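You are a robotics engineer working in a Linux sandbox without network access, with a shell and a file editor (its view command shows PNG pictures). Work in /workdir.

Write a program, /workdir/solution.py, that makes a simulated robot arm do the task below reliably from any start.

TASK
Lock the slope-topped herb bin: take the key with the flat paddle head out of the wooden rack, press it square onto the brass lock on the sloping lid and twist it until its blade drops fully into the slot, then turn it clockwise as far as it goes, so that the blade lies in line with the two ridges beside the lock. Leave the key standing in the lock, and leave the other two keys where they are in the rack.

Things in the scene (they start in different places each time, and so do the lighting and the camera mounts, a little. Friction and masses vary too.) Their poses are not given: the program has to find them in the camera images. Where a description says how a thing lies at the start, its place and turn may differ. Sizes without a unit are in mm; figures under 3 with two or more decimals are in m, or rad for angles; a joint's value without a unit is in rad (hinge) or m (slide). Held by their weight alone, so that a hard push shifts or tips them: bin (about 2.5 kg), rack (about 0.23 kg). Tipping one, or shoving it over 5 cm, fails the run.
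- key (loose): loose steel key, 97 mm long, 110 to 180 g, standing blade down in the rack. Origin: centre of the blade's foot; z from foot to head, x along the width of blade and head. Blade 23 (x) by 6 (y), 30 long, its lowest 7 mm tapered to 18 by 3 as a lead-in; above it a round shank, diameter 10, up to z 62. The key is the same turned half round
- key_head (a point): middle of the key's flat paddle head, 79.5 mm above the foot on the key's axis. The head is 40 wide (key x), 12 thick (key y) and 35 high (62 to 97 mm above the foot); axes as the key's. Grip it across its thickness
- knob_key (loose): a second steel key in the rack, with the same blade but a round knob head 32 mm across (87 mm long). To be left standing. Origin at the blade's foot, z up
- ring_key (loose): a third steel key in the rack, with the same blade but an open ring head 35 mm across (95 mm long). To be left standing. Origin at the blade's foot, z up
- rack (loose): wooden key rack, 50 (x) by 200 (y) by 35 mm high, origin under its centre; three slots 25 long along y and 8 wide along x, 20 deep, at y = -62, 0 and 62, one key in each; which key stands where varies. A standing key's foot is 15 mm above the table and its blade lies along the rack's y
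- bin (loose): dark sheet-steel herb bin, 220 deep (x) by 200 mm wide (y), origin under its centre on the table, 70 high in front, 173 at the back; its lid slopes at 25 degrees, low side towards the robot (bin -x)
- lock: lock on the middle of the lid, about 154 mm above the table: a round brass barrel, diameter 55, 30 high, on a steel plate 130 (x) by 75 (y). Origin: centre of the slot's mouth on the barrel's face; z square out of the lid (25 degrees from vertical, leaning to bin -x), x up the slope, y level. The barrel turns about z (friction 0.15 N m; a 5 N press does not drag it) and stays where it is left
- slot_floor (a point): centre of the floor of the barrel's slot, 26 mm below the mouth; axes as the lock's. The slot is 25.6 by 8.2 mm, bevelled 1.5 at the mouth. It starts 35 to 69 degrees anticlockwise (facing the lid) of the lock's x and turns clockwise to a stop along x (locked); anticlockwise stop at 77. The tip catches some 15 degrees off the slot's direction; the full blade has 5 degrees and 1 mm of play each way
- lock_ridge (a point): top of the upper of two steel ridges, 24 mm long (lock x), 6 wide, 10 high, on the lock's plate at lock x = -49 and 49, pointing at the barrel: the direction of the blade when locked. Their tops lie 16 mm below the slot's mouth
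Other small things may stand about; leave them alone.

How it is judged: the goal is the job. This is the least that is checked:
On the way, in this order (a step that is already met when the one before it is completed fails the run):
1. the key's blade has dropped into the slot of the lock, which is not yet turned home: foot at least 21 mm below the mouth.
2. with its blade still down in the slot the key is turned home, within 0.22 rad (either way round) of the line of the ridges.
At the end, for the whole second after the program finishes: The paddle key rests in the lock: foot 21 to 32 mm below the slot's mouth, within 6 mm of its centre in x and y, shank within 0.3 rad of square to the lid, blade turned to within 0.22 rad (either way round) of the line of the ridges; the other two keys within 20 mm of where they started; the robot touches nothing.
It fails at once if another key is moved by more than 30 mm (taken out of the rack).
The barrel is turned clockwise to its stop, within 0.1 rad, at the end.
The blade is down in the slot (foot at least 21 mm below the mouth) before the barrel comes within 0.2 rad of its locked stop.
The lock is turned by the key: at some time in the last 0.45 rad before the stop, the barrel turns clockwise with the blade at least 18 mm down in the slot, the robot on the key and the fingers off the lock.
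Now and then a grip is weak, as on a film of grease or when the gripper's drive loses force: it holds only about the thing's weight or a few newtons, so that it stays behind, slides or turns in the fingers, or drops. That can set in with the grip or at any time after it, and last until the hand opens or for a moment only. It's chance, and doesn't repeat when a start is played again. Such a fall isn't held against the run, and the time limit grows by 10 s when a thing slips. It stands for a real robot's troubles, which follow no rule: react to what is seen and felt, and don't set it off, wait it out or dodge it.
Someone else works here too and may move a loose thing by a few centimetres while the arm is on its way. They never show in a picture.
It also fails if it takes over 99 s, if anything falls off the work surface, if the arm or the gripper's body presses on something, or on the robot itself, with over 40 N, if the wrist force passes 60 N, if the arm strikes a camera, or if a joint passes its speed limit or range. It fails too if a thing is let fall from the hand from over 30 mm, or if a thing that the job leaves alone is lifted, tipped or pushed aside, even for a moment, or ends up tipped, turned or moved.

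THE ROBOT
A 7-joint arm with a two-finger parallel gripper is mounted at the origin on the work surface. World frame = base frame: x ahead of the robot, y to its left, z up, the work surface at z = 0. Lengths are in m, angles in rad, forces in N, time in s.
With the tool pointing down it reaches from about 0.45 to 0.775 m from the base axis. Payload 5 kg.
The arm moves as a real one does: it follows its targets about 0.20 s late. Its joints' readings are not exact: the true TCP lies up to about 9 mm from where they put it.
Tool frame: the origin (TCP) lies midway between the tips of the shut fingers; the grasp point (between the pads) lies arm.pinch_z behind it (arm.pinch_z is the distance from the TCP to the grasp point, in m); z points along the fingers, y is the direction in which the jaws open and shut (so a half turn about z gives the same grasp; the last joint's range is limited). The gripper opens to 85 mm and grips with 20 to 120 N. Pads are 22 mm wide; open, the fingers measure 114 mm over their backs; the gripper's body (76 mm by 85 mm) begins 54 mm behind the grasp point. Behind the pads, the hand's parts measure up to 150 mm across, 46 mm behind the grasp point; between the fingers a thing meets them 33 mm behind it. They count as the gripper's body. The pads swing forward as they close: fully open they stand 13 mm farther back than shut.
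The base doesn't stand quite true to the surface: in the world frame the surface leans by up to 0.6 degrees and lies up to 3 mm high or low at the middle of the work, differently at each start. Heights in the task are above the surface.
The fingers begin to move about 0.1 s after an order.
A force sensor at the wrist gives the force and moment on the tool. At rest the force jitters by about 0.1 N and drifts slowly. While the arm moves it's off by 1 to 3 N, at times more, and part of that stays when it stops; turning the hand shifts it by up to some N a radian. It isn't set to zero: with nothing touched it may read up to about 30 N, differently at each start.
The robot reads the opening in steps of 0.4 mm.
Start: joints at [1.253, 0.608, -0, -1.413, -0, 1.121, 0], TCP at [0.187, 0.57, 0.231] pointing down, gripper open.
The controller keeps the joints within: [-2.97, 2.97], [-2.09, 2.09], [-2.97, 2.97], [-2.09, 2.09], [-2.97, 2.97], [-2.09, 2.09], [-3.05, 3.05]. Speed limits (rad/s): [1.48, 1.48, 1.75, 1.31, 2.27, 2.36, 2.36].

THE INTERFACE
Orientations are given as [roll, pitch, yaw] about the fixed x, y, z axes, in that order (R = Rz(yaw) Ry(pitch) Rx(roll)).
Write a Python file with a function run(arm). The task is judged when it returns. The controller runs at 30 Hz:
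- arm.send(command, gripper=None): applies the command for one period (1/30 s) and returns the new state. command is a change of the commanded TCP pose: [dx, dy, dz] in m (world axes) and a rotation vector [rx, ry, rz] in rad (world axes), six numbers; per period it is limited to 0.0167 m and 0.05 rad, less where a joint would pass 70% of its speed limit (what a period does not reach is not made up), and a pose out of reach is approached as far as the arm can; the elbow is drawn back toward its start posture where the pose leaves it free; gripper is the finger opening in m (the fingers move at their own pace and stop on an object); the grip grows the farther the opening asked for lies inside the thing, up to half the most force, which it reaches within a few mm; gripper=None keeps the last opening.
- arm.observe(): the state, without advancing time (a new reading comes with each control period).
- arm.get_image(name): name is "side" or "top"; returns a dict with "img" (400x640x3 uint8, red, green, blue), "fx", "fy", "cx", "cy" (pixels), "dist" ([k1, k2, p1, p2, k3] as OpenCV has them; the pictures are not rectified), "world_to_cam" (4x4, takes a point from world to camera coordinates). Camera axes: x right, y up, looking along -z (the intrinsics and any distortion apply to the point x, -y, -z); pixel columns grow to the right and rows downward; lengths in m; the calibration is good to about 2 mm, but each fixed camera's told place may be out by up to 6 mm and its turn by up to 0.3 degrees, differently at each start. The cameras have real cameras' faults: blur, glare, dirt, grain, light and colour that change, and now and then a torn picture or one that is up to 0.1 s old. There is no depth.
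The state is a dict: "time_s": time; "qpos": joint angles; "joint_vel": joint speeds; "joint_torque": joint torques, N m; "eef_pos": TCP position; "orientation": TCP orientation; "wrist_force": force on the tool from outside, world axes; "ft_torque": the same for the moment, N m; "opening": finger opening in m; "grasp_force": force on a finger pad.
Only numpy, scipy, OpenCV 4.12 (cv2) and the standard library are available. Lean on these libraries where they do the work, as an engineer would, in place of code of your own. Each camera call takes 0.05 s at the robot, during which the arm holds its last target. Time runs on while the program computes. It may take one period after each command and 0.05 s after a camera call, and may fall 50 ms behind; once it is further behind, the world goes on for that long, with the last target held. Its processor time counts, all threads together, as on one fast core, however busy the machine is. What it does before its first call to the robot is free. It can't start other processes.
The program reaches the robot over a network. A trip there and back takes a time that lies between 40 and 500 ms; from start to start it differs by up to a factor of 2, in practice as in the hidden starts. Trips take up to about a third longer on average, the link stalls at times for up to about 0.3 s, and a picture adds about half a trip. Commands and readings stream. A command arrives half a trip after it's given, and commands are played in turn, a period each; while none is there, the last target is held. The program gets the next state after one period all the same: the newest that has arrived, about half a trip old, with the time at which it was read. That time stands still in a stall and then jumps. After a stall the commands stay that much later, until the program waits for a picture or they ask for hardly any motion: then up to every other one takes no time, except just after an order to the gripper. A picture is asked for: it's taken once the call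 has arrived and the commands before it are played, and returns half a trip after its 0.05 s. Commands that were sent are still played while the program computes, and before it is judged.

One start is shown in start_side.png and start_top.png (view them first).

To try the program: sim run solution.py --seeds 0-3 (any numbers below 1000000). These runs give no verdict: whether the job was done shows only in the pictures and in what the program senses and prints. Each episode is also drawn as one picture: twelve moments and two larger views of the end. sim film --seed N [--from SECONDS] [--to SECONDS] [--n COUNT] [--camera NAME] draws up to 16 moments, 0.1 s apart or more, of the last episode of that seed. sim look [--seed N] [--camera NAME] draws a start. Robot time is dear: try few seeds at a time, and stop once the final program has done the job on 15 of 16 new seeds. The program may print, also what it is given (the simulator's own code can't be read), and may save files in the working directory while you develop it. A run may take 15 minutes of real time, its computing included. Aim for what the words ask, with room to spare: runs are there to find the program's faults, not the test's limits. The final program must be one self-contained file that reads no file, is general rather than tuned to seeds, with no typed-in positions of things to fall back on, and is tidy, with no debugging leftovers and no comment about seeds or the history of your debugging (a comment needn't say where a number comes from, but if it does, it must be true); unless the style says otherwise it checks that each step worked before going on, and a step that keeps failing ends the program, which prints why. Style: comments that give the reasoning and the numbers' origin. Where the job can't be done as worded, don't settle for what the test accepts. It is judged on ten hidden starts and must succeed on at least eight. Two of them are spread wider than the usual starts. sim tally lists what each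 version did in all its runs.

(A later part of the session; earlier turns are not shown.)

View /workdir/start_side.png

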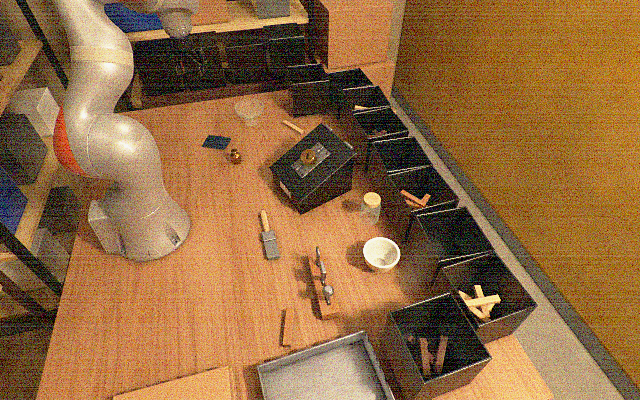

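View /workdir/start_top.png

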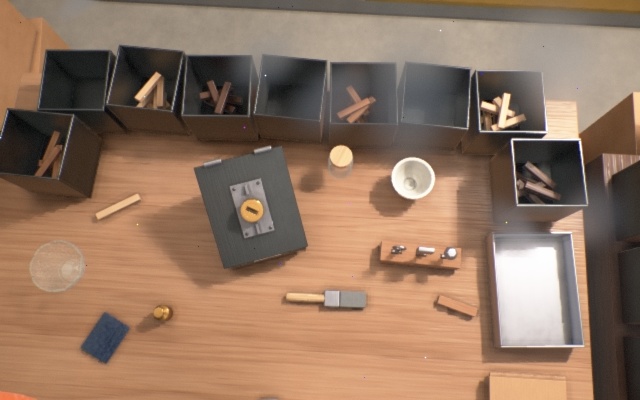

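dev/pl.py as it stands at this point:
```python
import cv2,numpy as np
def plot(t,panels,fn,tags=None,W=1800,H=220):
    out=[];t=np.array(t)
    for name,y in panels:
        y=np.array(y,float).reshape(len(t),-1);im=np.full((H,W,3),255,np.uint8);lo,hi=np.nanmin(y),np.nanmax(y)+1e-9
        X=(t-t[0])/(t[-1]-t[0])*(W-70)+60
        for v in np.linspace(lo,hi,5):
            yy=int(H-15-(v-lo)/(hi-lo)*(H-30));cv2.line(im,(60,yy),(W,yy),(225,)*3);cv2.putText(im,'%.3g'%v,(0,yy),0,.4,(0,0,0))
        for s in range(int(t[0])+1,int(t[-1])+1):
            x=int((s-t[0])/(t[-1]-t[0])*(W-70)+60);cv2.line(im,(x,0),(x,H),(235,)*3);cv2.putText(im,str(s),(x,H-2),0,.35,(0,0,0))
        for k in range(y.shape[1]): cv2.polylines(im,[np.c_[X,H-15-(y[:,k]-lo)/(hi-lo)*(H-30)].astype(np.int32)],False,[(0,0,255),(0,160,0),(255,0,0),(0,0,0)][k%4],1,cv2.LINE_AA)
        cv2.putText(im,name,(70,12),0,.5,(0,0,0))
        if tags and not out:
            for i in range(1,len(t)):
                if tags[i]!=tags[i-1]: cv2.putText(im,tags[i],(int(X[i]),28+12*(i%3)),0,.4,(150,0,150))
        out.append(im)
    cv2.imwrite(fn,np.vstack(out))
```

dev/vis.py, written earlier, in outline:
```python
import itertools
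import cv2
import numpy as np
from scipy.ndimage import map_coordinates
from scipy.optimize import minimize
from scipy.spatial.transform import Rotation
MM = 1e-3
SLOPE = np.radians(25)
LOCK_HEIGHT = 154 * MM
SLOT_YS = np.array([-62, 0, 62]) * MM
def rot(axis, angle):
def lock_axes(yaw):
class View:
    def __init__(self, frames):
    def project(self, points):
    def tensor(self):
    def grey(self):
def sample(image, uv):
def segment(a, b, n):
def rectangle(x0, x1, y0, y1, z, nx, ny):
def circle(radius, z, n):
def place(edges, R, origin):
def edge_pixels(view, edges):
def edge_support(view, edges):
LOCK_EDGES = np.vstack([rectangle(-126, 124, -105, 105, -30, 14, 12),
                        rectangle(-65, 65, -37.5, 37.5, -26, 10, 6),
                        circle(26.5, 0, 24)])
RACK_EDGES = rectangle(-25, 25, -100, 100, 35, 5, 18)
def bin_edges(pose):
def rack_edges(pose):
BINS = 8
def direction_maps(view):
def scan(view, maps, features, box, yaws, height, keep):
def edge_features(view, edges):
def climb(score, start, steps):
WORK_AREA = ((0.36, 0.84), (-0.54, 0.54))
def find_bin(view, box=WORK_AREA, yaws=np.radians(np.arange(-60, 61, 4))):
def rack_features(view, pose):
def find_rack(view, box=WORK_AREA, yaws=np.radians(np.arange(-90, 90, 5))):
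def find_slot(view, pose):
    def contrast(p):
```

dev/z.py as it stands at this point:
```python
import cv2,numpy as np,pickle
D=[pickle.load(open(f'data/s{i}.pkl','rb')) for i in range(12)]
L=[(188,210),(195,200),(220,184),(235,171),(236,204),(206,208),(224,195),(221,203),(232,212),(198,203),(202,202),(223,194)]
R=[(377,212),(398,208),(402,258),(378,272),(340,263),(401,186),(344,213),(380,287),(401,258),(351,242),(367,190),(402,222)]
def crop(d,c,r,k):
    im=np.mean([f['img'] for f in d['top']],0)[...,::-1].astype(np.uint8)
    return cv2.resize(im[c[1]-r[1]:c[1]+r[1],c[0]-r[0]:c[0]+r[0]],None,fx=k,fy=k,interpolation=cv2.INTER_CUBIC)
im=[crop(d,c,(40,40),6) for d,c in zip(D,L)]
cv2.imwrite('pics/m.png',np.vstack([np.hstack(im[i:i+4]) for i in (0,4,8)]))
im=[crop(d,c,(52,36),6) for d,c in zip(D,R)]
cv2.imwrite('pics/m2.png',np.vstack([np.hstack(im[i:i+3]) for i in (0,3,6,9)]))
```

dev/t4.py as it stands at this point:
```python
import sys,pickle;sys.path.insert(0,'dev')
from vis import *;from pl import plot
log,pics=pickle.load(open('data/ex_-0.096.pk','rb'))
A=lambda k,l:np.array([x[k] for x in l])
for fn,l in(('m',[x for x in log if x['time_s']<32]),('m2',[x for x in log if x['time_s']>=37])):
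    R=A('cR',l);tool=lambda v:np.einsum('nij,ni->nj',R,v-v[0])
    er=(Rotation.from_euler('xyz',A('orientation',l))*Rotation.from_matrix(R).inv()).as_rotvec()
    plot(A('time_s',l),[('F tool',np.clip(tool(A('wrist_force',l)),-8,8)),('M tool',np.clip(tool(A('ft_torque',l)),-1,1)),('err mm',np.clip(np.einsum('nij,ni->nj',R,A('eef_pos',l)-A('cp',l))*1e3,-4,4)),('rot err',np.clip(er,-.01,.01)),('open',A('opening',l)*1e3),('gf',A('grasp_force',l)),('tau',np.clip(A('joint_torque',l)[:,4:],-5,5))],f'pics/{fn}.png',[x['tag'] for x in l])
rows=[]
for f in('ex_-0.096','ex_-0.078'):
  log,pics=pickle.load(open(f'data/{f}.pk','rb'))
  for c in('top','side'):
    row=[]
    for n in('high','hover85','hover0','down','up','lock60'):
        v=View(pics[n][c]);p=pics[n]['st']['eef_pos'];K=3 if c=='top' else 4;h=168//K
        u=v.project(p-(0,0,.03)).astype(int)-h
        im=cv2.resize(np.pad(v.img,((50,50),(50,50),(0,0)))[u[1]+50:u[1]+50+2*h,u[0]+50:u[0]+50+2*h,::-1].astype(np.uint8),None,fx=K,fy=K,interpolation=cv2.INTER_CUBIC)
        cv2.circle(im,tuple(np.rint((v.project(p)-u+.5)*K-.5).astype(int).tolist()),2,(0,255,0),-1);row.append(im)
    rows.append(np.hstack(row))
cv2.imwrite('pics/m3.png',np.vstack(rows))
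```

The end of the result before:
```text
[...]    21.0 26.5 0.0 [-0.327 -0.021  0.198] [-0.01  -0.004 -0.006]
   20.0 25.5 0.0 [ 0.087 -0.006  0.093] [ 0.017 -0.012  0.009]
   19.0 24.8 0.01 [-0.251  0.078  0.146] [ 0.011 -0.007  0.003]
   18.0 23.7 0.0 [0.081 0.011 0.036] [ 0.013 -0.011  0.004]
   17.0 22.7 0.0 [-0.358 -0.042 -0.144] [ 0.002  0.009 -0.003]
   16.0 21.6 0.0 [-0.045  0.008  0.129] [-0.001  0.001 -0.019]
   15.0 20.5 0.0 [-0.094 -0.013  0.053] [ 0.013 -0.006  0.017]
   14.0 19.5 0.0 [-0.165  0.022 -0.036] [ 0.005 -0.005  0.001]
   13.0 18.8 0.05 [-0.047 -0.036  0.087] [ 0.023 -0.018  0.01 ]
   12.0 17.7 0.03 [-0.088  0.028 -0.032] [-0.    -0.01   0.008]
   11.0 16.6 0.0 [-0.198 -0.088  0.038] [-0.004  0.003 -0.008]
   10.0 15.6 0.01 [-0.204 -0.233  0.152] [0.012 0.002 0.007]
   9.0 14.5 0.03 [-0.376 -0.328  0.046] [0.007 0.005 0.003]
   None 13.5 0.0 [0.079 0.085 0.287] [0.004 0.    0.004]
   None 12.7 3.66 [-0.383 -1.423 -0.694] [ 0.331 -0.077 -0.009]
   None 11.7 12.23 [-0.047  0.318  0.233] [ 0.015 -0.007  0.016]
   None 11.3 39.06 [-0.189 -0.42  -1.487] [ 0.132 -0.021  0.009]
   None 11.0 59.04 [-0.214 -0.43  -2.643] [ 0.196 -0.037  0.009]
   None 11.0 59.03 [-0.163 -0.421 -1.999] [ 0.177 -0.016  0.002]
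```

```bash
cd /workdir; cat > dev/ctl.py <<'E'

PERIOD = 1 / 30
UP = np.array([0.0, 0.0, 1.0])
FLIP = np.diag([1.0, -1.0, -1.0])
SENSOR_TO_TCP = 0.212
GRIP_Z = 64.5 * MM


class Failed(Exception):
    pass


def smoothstep(u):
    return u * u * (3 - 2 * u)


def turn_between(a, b):
    return Rotation.from_matrix(b @ a.T).as_rotvec()


def turned(R, rotvec):
    return Rotation.from_rotvec(rotvec).as_matrix() @ R


def deadband(x, width):
    return np.sign(x) * np.maximum(np.abs(x) - width, 0)


class Hand:
    def __init__(self, arm):
        self.arm = arm
        self.state = arm.observe()
        self.p, self.R = self.position, self.attitude
        self.zero = np.zeros(6)

    @property
    def time(self):
        return self.state["time_s"]

    @property
    def position(self):
        return np.array(self.state["eef_pos"])

    @property
    def attitude(self):
        return Rotation.from_euler("xyz", self.state["orientation"]).as_matrix()

    @property
    def wrench(self):
        return np.r_[self.state["wrist_force"], self.state["ft_torque"]] - self.zero

    def step(self, p=None, R=None, opening=None):
        p = self.p if p is None else p
        R = self.R if R is None else R
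        self.state = self.arm.send(np.r_[p - self.p, turn_between(self.R, R)], opening)
        self.p, self.R = np.array(p), R

    def wait(self, seconds, opening=None):
        for _ in range(round(seconds / PERIOD)):
            self.step(opening=opening)

    def lag(self):
        return np.linalg.norm(self.p - self.position) + 0.1 * np.linalg.norm(turn_between(self.attitude, self.R))

    def settle(self, within=0.5 * MM):
        for _ in range(45):
            self.step()
            if self.lag() < within:
                return True
        return False

    def tare(self, samples=6):
        total = np.zeros(6)
        for _ in range(samples):
            self.step()
            total += self.wrench
        self.zero = self.zero + total / samples

    def move(self, p, R=None, speed=0.35, spin=1.0):
        """Smooth move"""
        R = self.R if R is None else R
        def polar(p, R):
            a = np.arctan2(p[1], p[0])
            return np.array([np.hypot(p[0], p[1]), a, p[2]]), rot("z", -a) @ R
        (c0, R0), (c1, R1) = polar(self.p, self.R), polar(p, R)
        length = np.linalg.norm((c1 - c0) * (1, max(c0[0], c1[0]), 1))
        turn = turn_between(R0, R1)
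        angle = max(np.linalg.norm(turn), np.linalg.norm(turn_between(self.R, R)))
        n = int(max(1.5 * length / speed, 1.5 * angle / spin, np.sqrt(6 * length / 1.2), 0.2) / PERIOD) + 1
        for i in range(1, n + 1):
            u = smoothstep(i / n)
            r, a, z = c0 + u * (c1 - c0)
            self.step(np.array([r * np.cos(a), r * np.sin(a), z]), rot("z", a) @ turned(R0, u * turn))

    def arrive(self, p, R=None, **kw):
        self.move(p, R, **kw)
        if not self.settle():
            self.p, self.R = self.position, self.attitude
            self.move(p, R)
            if not self.settle(3 * MM):
                raise Failed("cannot reach")

    def look(self, camera, frames=3):
        view = View([self.arm.get_image(camera) for _ in range(frames)])
        self.step()
        return view

    def ahead(self, direction):
        return (self.p - self.position) @ direction


def say(hand, *text):
    print("%5.1f" % hand.time, *text)


def box_around(pose, half=0.06):
    return ((pose[0] - half, pose[0] + half), (pose[1] - half, pose[1] + half))


class Job:
    def __init__(self, arm):
        self.hand = Hand(arm)

    def survey(self):
        h = self.hand
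        top, side = h.look("top"), h.look("side")
        self.empty = side
        s, b = find_bin(top)[0]
        self.slot = find_slot(top, b)[1][2]
        s2, r = find_rack(top)[0]
        hs = head_scores(top, r)
        self.place = (hs[:, 0] + hs[:, 1]).argmax()
        s3, bs = find_bin(side, box_around(b, 0.02), [b[2]])[0]
        s4, rs = find_rack(side, box_around(r, 0.02), [r[2]])[0]
        self.bin_side, self.rack_side = bs, rs
        self.bin, self.rack = b + 0.35 * (bs - b), r + 0.35 * (rs - r)
        say(h, "bin", b.round(3), (1e3 * (bs - b)).round(), "rack", r.round(3), (1e3 * (rs - r)).round(), np.round([s, s2, s3, s4], 2), "slot", np.degrees(self.slot).round(), self.place)

    def relook(self, which):
        h = self.hand
        side = h.look("side", 2)
        old = getattr(self, which + "_side")
        s, new = (find_bin if which == "bin" else find_rack)(side, box_around(old), old[2] + np.radians(np.arange(-20, 21, 4)))[0]
        say(h, which, "relook", round(s, 2), (1e3 * (new - old)).round())
        if np.hypot(*(new - old)[:2]) > 6 * MM:
            setattr(self, which + "_side", new)
            setattr(self, which, getattr(self, which) + new - old)
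            return True

    def key_pose(self):
        foot = np.r_[self.rack[:2], 15 * MM] + rot("z", self.rack[2]) @ (0, SLOT_YS[self.place], 0)
        az = np.arctan2(foot[1], foot[0])
        yaw = az + (self.rack[2] + np.pi / 2 - az + np.pi / 2) % np.pi - np.pi / 2
        return foot + GRIP_Z * UP, rot("z", yaw) @ FLIP

    def close_centred(self):
        h = self.hand
        h.tare()
        x, y = h.R[:, 0], h.R[:, 1]
        width, start, firm = 42 * MM, h.p, 0
        for _ in range(240):
            push = -(h.wrench[3:] @ x) / (SENSOR_TO_TCP - 0.01)
            held = h.state["grasp_force"] > 30
            gain = 0.8 * MM if held or h.state["opening"] < 12 * MM else 6 * MM
            v = np.clip(gain * deadband(push, 0.15), -7 * MM, 7 * MM)
            if abs(push) < 0.6:
                width -= (width - 7 * MM) * PERIOD
            if width < 10 * MM:
                width = 0.0
                firm += 1
            h.step(h.p + y * v * PERIOD, opening=width)
            if firm > 14:
                break
        say(h, "gripped", round(h.state["opening"] * 1e3, 1), round(h.state["grasp_force"]), "shift", round((h.p - start) @ y * 1e3, 1), h.wrench[:3].round(1))

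    def pick(self):
        h = self.hand
        p, R = self.key_pose()
        h.step(opening=0.06)
        h.move(np.r_[p[:2], 0.27], R, speed=0.45)
        h.arrive(p + 0.11 * UP)
        self.relook("rack")
        p, R = self.key_pose()
        h.arrive(p + 0.05 * UP, R)
        self.relook("rack")
        p, R = self.key_pose()
        h.move(p + 0.05 * UP, R)
        h.arrive(p, speed=0.07)
        self.close_centred()
        h.move(h.p + 0.025 * UP, speed=0.05)
        h.move(np.r_[h.p[:2], 0.29])
        say(h, "lifted", round(h.state["opening"] * 1e3, 1), round(h.state["grasp_force"]))

    def at_lock(self, xyz, angle):
        L = lock_axes(self.bin[2])
        K = L @ rot("z", angle)
        return np.r_[self.bin[:2], LOCK_HEIGHT] + K @ (np.array(xyz) * MM + GRIP_Z * UP), K @ FLIP

    def feel(self, direction, reach, speed=5 * MM):
        h = self.hand
        start = h.p
        while (h.p - start) @ direction < reach:
            lever = h.R[:, 2] * (SENSOR_TO_TCP + GRIP_Z)
            arm = np.cross(lever, direction)
            if np.linalg.norm(arm) > 0.1:
                push, limit, stiffness = -(h.wrench[3:] @ arm) / (arm @ arm), 0.4, 4500
            else:
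                push, limit, stiffness = -h.wrench[:3] @ direction, 2.0, 45000
            if push > limit:
                at = h.position - direction * push / stiffness
                h.step(h.p + direction * ((at - h.p) @ direction - 2 * MM))
                return at
            h.step(h.p + direction * speed * PERIOD * (h.ahead(direction) < 0.45 * speed))

    def press(self, floor):
        """descend"""
        h = self.hand
        n = -h.R[:, 2]
        stuck, last, R0 = 0, None, h.R
        twist = 0.0
        for _ in range(600):
            w = h.wrench
            axial = w[:3] @ n
            side = w[:3] - axial * n
            size = np.linalg.norm(side)
            p = h.p + side / (size + 1e-9) * min(0.9 * MM * max(size - 0.4, 0), 5 * MM) * PERIOD
            height = (h.position - floor) @ n
            if last is not None and height < last - 1.0 * MM:
                last = None
            if axial > 2.5 and last is None:
                last, stuck = height + axial / 45000, 0
                say(h, "contact", round(last * 1e3, 1), (w[:3] @ h.R).round(1))
                p = p + n * (last + 1.0 * MM - (p - floor) @ n)
                if last < 11 * MM:
                    h.step(p)
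                    return last
            elif last is not None:
                stuck += 1
                if stuck == 3:
                    p = p - n * 1.0 * MM
                if stuck > 8:
                    p = p + n * np.clip((axial - 5) * 0.06 * MM, -0.3 * MM, 2 * MM) * PERIOD
                    if axial < 1.5:
                        p = p - n * 1.5 * MM * PERIOD
                    twist = np.radians(7) * np.sin(2 * np.pi * (stuck - 8) / 50)
                if stuck > 58:
                    h.step(p, R0)
                    return height
            else:
                if h.ahead(-n) < 2.2 * MM:
                    p = p - n * 5 * MM * PERIOD
                if height < -12 * MM:
                    return height
            twist += np.clip(deadband(w[3:] @ n, 0.04), -0.1, 0.1) * PERIOD
            h.step(p, turned(R0, n * twist))
        raise Failed("press")

    def probe(self, face):
        """face: TCP position with the foot on the face"""
        h = self.hand
        K = h.R @ FLIP
        n = K[:, 2]
        centre = face.copy()
        for axis, half in ((K[:, 1], 3 * MM), (K[:, 0], 11.5 * MM)):
            h.move(h.p + n * (4 * MM - (h.p - face) @ n))
            touch = 27.5 * MM + half
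            h.arrive(centre + axis * (touch + 13 * MM) + 3 * MM * n)
            h.tare(4)
            if h and self.feel(-n, 13 * MM, 6 * MM) is not None:
                raise Failed("landed")
            h.settle()
            h.tare(4)
            at = self.feel(-axis, 30 * MM)
            if at is None:
                raise Failed("no barrel")
            shift = (at - centre) @ axis - touch
            centre = centre + axis * shift
            say(h, "probe", round(shift * 1e3, 1))
        h.move(h.p + n * (4 * MM - (h.p - face) @ n))
        h.arrive(centre + 3 * MM * n, speed=0.1)
        h.tare()
        return centre

    def turn(self, zero_home):
        h = self.hand
        L = lock_axes(self.bin[2])
        n = L[:, 2]
        zero_slot = h.zero.copy()
        def angle_of(R):
            x = L.T @ R[:, 0]
            return np.arctan2(x[1], x[0])
        offset, over = 0.0, 0
        for i in range(450):
            now = angle_of(h.attitude)
            h.zero = zero_home + (zero_slot - zero_home) * now / self.slot
            w = h.wrench
            torque, axial = w[3:] @ n, w[:3] @ n
            side = w[:3] - axial * n
            size = np.linalg.norm(side)
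            v = side / (size + 1e-9) * min(0.8 * MM * max(size - 0.4, 0), 6 * MM)
            v = v + n * np.clip(0.06 * MM * deadband(axial, 2), -1 * MM, 2 * MM)
            over = over + 1 if torque > 0.36 else 0
            if over >= 2 and now < 0.1:
                say(h, "stop at", np.degrees(now).round(1), "offset", round(offset * 1e3, 1), round(torque, 2))
                h.step(R=turned(h.R, n * (now + 0.01 - angle_of(h.R))))
                h.move(h.p, turned(h.R, n * 0.04))
                return True
            if now < -0.3 or torque > 0.8:
                say(h, "no stop", np.degrees(now).round(1), torque)
                return False
            rate = np.clip(1.5 * (angle_of(h.R) + 0.05), 0.08, min(0.35, 0.1 + i * 0.01)) * np.clip((6 - size) / 3, 0, 1)
            if angle_of(h.R) - now < -0.5 * max(rate, 0.08):
                rate = 0.0
            y = np.cross(n, h.R[:, 0])
            offset = np.clip(offset + 4 * MM * deadband(side @ y, 0.4) * rate * PERIOD, -15 * MM, 15 * MM)
            h.step(h.p + (v + y * offset * rate) * PERIOD, turned(h.R, -n * rate * PERIOD))

    def run(self):
        h = self.hand
        self.survey()
        self.pick()
        h.arrive(*self.at_lock((0, 0, 85), 0))
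        h.look("side")
        self.relook("bin")
        h.arrive(*self.at_lock((0, 0, 45), 0))
        h.look("side")
        h.tare()
        zero_home = h.zero.copy()
        h.arrive(*self.at_lock((0, 0, 14), self.slot))
        h.look("side")
        h.tare()
        floor = self.at_lock((0, 0, -26), self.slot)[0]
        n = -h.R[:, 2]
        height = self.press(floor)
        say(h, "pressed", round(height * 1e3, 1), ((h.position - floor) @ h.R * 1e3).round(1))
        if height > 11 * MM:
            face = self.probe(floor + n * height)
            floor2 = face - 26 * MM * n
            height = self.press(floor2)
            say(h, "pressed", round(height * 1e3, 1), ((h.position - floor) @ h.R * 1e3).round(1))
            if height > 4 * MM:
                raise Failed("no entry")
        h.wait(0.2)
        h.move(h.p - 0.5 * MM * n)
        self.turn(zero_home)
        h.wait(0.3)
        say(h, "end", (h.position * 1e3).round(1))
        h.wait(0.8, opening=0.05)
        h.move(h.p + n * 0.06, speed=0.12)
        h.arrive(np.array([0.5, -0.3, 0.3]), rot("z", -0.3) @ FLIP)
        h.look("side"); h.look("top")


def run(arm):
    try:
        Job(arm).run()
    except Failed as e:
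        print("failed:", e)
E
cat > dev/wrap.py <<'E'


import pickle as _pk, sys as _sys, os as _os
class _Spy:
    def __init__(s, arm): s.arm = arm; s.log = []; s.pics = []; s.pinch_z = arm.pinch_z
    def observe(s): return s.arm.observe()
    def send(s, c, g=None):
        st = s.arm.send(c, g); f = _sys._getframe(2)
        while f.f_code.co_name in ('step', 'settle', 'wait', 'tare', 'move', 'arrive', 'look', 'move_key'): f = f.f_back
        s.log.append(dict(st, c=np.array(c), g=g, tag=f.f_code.co_name)); return st
    def get_image(s, n):
        im = s.arm.get_image(n); s.pics.append((n, len(s.log), im)); return im
_run = run
def run(arm):
    spy = _Spy(arm)
    try: _run(spy)
    finally:
        name = '%.5f' % -spy.pics[0][2]['world_to_cam'][0, 3]
        _pk.dump((spy.log, spy.pics), open('/workdir/logs/%s.pk' % name, 'wb')); print('LOG', name)
E
cat > dev/go.sh <<'E'
#!/bin/bash
# usage: go.sh program seeds ; renames logs to the seed number
cd /workdir; mkdir -p logs; cat $1 dev/wrap.py > dev/cur.py
sim run dev/cur.py --seeds $2 | tee dev/last.txt | grep -v '^    LOG\|drawn, picture' | sed 's/peaks (forces.*limit)://'
awk '/^seed [0-9]+: /{s=$2; sub(":","",s)} /LOG/{print "mv logs/"$2".pk logs/"s".pk"}' dev/last.txt | sh
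cat dev/last.txt >> dev/all.txt
E
chmod +x dev/go.sh; cat dev/vis.py dev/ctl.py > dev/b.py; time dev/go.sh dev/b.py 0-3
```

```text
seed 0: ran (64.88 s, 0.84 s of it while the program computed)
   {'wrist_N': 23.57, 'joint_speed': 0.39}
  printed:
      1.4 bin [0.558 0.185 0.226] [-10.   0.  -0.] rack [ 0.567 -0.258  0.125] [-7. -3. -8.] [0.59 0.57 0.49 0.53] slot 53.0 2
      7.9 rack relook 0.47 [-10.  -4.  -3.]
      9.4 rack relook 0.46 [ 0.  1. -2.]
     16.3 gripped 11.3 58 shift -6.2 [-0.6  0.3  2.8]
     18.0 lifted 11.3 58
     22.3 bin relook 0.5 [1. 1. 4.]
     29.7 contact 29.9 [ 0.2 -0.5 -5.6]
     30.0 contact 29.4 [  1.5   1.3 -24.6]
     31.8 pressed 29.0 [  0.2   0.  -29. ]
     38.3 probe 3.9
     43.0 probe 11.8
     50.7 contact 0.2 [ 0.4 -0.7 -4.9]
     50.7 pressed 0.2 [11.8 -3.9 -3. ]
     57.2 stop at -7.8 offset -4.6 0.4
     57.7 end [541.9 187.6 195.2]
seed 1: ran (64.38 s, 0.87 s of it while the program computed)
   {'wrist_N': 24.34, 'joint_speed': 0.4}
  printed:
      1.2 bin [0.581 0.186 0.315] [  6. -16. -11.] rack [ 0.567 -0.303  0.23 ] [  6. -14.  -1.] [0.66 0.54 0.67 0.5 ] slot 47.0 1
      7.6 rack relook 0.33 [   8.    0. -128.]
      9.1 rack relook 0.41 [ -7.   1. 100.]
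     15.4 gripped 11.3 59 shift -7.6 [-0.6  0.   2.3]
     17.1 lifted 11.3 59
     21.4 bin relook 0.67 [-0.  0.  0.]
     29.3 contact 23.7 [-0.1 -0.4 -4.3]
     31.3 pressed 23.5 [  0.1  -0.1 -23.5]
     38.0 probe 1.0
     43.7 probe 6.9
     51.3 contact 0.2 [-0.3 -0.6 -3.3]
     51.3 pressed 0.2 [ 6.8 -1.1  2.5]
     56.9 stop at -7.5 offset -0.1 0.39
     57.5 end [570.9 181.6 189.2]
seed 2: ran (72.14 s, 0.83 s of it while the program computed)
   {'wrist_N': 20.9, 'joint_speed': 0.48}
  printed:
      1.3 bin [ 0.636  0.108 -0.194] [ 1.  5. 16.] rack [ 0.439 -0.314 -0.537] [ 1.  4. -4.] [0.63 0.47 0.69 0.54] slot 68.0 2
      7.2 rack relook 0.37 [ -7.   1. 139.]
     12.7 rack relook 0.26 [  8.  14. -43.]
     18.5 gripped 11.0 60 shift -3.5 [-1.   0.6  4.5]
     20.2 lifted 11.0 65
     24.9 bin relook 0.68 [-0. -0.  5.]
     31.5 contact 35.8 [-0.6 -0.4 -3.7]
     31.8 contact 35.2 [ -1.4   1.9 -19.8]
     33.8 pressed 34.5 [ -0.3   0.3 -34.6]
     40.0 probe 8.8
     49.1 probe -9.8
     56.9 contact -0.1 [-1.1 -0.7 -7.5]
     56.9 pressed -0.1 [-9.8 -8.7 -8.2]
     64.7 stop at -8.7 offset 8.5 0.38
     65.3 end [602.3 122.2 189.4]
seed 3: ran (41.28 s, 0.98 s of it while the program computed)
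   {'wrist_N': 24.46, 'joint_speed': 0.37}; upsets: ['bin was moved 25 mm at 5.0 s']
  printed:
      1.5 bin [ 0.621  0.111 -0.238] [ 0. -6. -3.] rack [ 0.403 -0.241 -0.007] [ 1. -0. -1.] [0.64 0.36 0.62 0.41] slot 59.0 1
      8.7 rack relook 0.37 [ -8.  -2. -12.]
     10.3 rack relook 0.4 [0. 1. 0.]
     17.6 gripped 11.0 60 shift -9.8 [-0.4 -0.   4.1]
     19.4 lifted 11.0 59
     23.4 bin relook 0.61 [-12.  22.   1.]
     30.3 contact 32.4 [ 0.1  0.1 -3.2]
     32.3 pressed 31.9 [ -0.1  -0.1 -31.9]
     37.5 probe 9.6
    failed: landed
4 run

real	3m26.515s
user	0m0.124s
sys	0m0.044s
```

```bash
cd /workdir; cat > dev/lg.py <<'E'
import pickle,sys;sys.path.insert(0,'dev')
import numpy as np,cv2
from scipy.spatial.transform import Rotation
np.set_printoptions(precision=2,suppress=True,linewidth=170)
def load(s,View,d='logs'):
    log,pics=pickle.load(open(f'{d}/{s}.pk','rb'));G=[]
    for n,i,im in pics:
        if G and G[-1][0]==n and G[-1][1]==i: G[-1][2].append(im)
        else: G.append([n,i,[im]])
    return log,[(n,log[min(i,len(log)-1)],View(f)) for n,i,f in G]
def att(s): return Rotation.from_euler('xyz',s['orientation']).as_matrix()
def crop(v,p,K=4,S=336,pts=None,gain=True,txt=None):
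    h=S//2//K;u=v.project(np.array(p)).astype(int)-h
    im=np.pad(v.img,((150,150),(150,150),(0,0)))[u[1]+150:u[1]+150+2*h,u[0]+150:u[0]+150+2*h,::-1]
    if gain: im=im*min(3,235/np.percentile(im,98))
    im=cv2.resize(np.clip(im,0,255).astype(np.uint8),None,fx=K,fy=K,interpolation=cv2.INTER_CUBIC)
    if pts is not None:
        for q in v.project(pts[:,:3]): cv2.circle(im,tuple(np.rint((q-u+.5)*K-.5).astype(int).tolist()),1,(0,255,0),-1)
    if txt: cv2.putText(im,txt,(3,14),0,.5,(0,255,255))
    return im
def grid(rows,fn='pics/m.png'):
    rows=[np.hstack(r) for r in rows];W=max(r.shape[1] for r in rows)
    cv2.imwrite(fn,np.vstack([np.pad(r,((0,0),(0,W-r.shape[1]),(0,0))) for r in rows]))
def curves(s,t0,t1,fn='pics/m2.png',d='logs'):
    from pl import plot
    l=[x for x in pickle.load(open(f'{d}/{s}.pk','rb'))[0] if t0<=x['time_s']<=t1];A=lambda k:np.array([x[k] for x in l]);R=np.array([att(x) for x in l]);T=lambda v:np.einsum('nij,ni->nj',R,v-v[0])
    plot(A('time_s'),[('F tool',np.clip(T(A('wrist_force')),-10,10)),('Mxy',np.clip(T(A('ft_torque'))[:,:2],-2,2)),('Mz',T(A('ft_torque'))[:,2]),('pos',(A('eef_pos')-A('eef_pos')[0])@R[0]*1e3),('yaw',np.degrees(Rotation.from_matrix(R[0].T@R).as_rotvec()[:,2])),('open',A('opening')*1e3),('gf',A('grasp_force'))],fn,[x['tag'] for x in l])
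E
cat > dev/t6.py <<'E'
from lg import *;from vis import *
rows=[]
for s in range(4):
    log,P=load(s,View)
    r=[crop(v,st['eef_pos']-(0,0,.07),3) for n,st,v in P[2:4]]+[crop(v,st['eef_pos']+att(st)[:,2]*.05,6) for n,st,v in (P[4],P[6],P[7])]
    if len(P)>8: r.append(crop(P[-1][2],P[7][1]['eef_pos']-(0,0,.03),4))
    rows.append(r)
grid(rows);curves(2,49,66)
E
python3 dev/t6.py
```

View /workdir/pics/m.png

View /workdir/pics/m2.png

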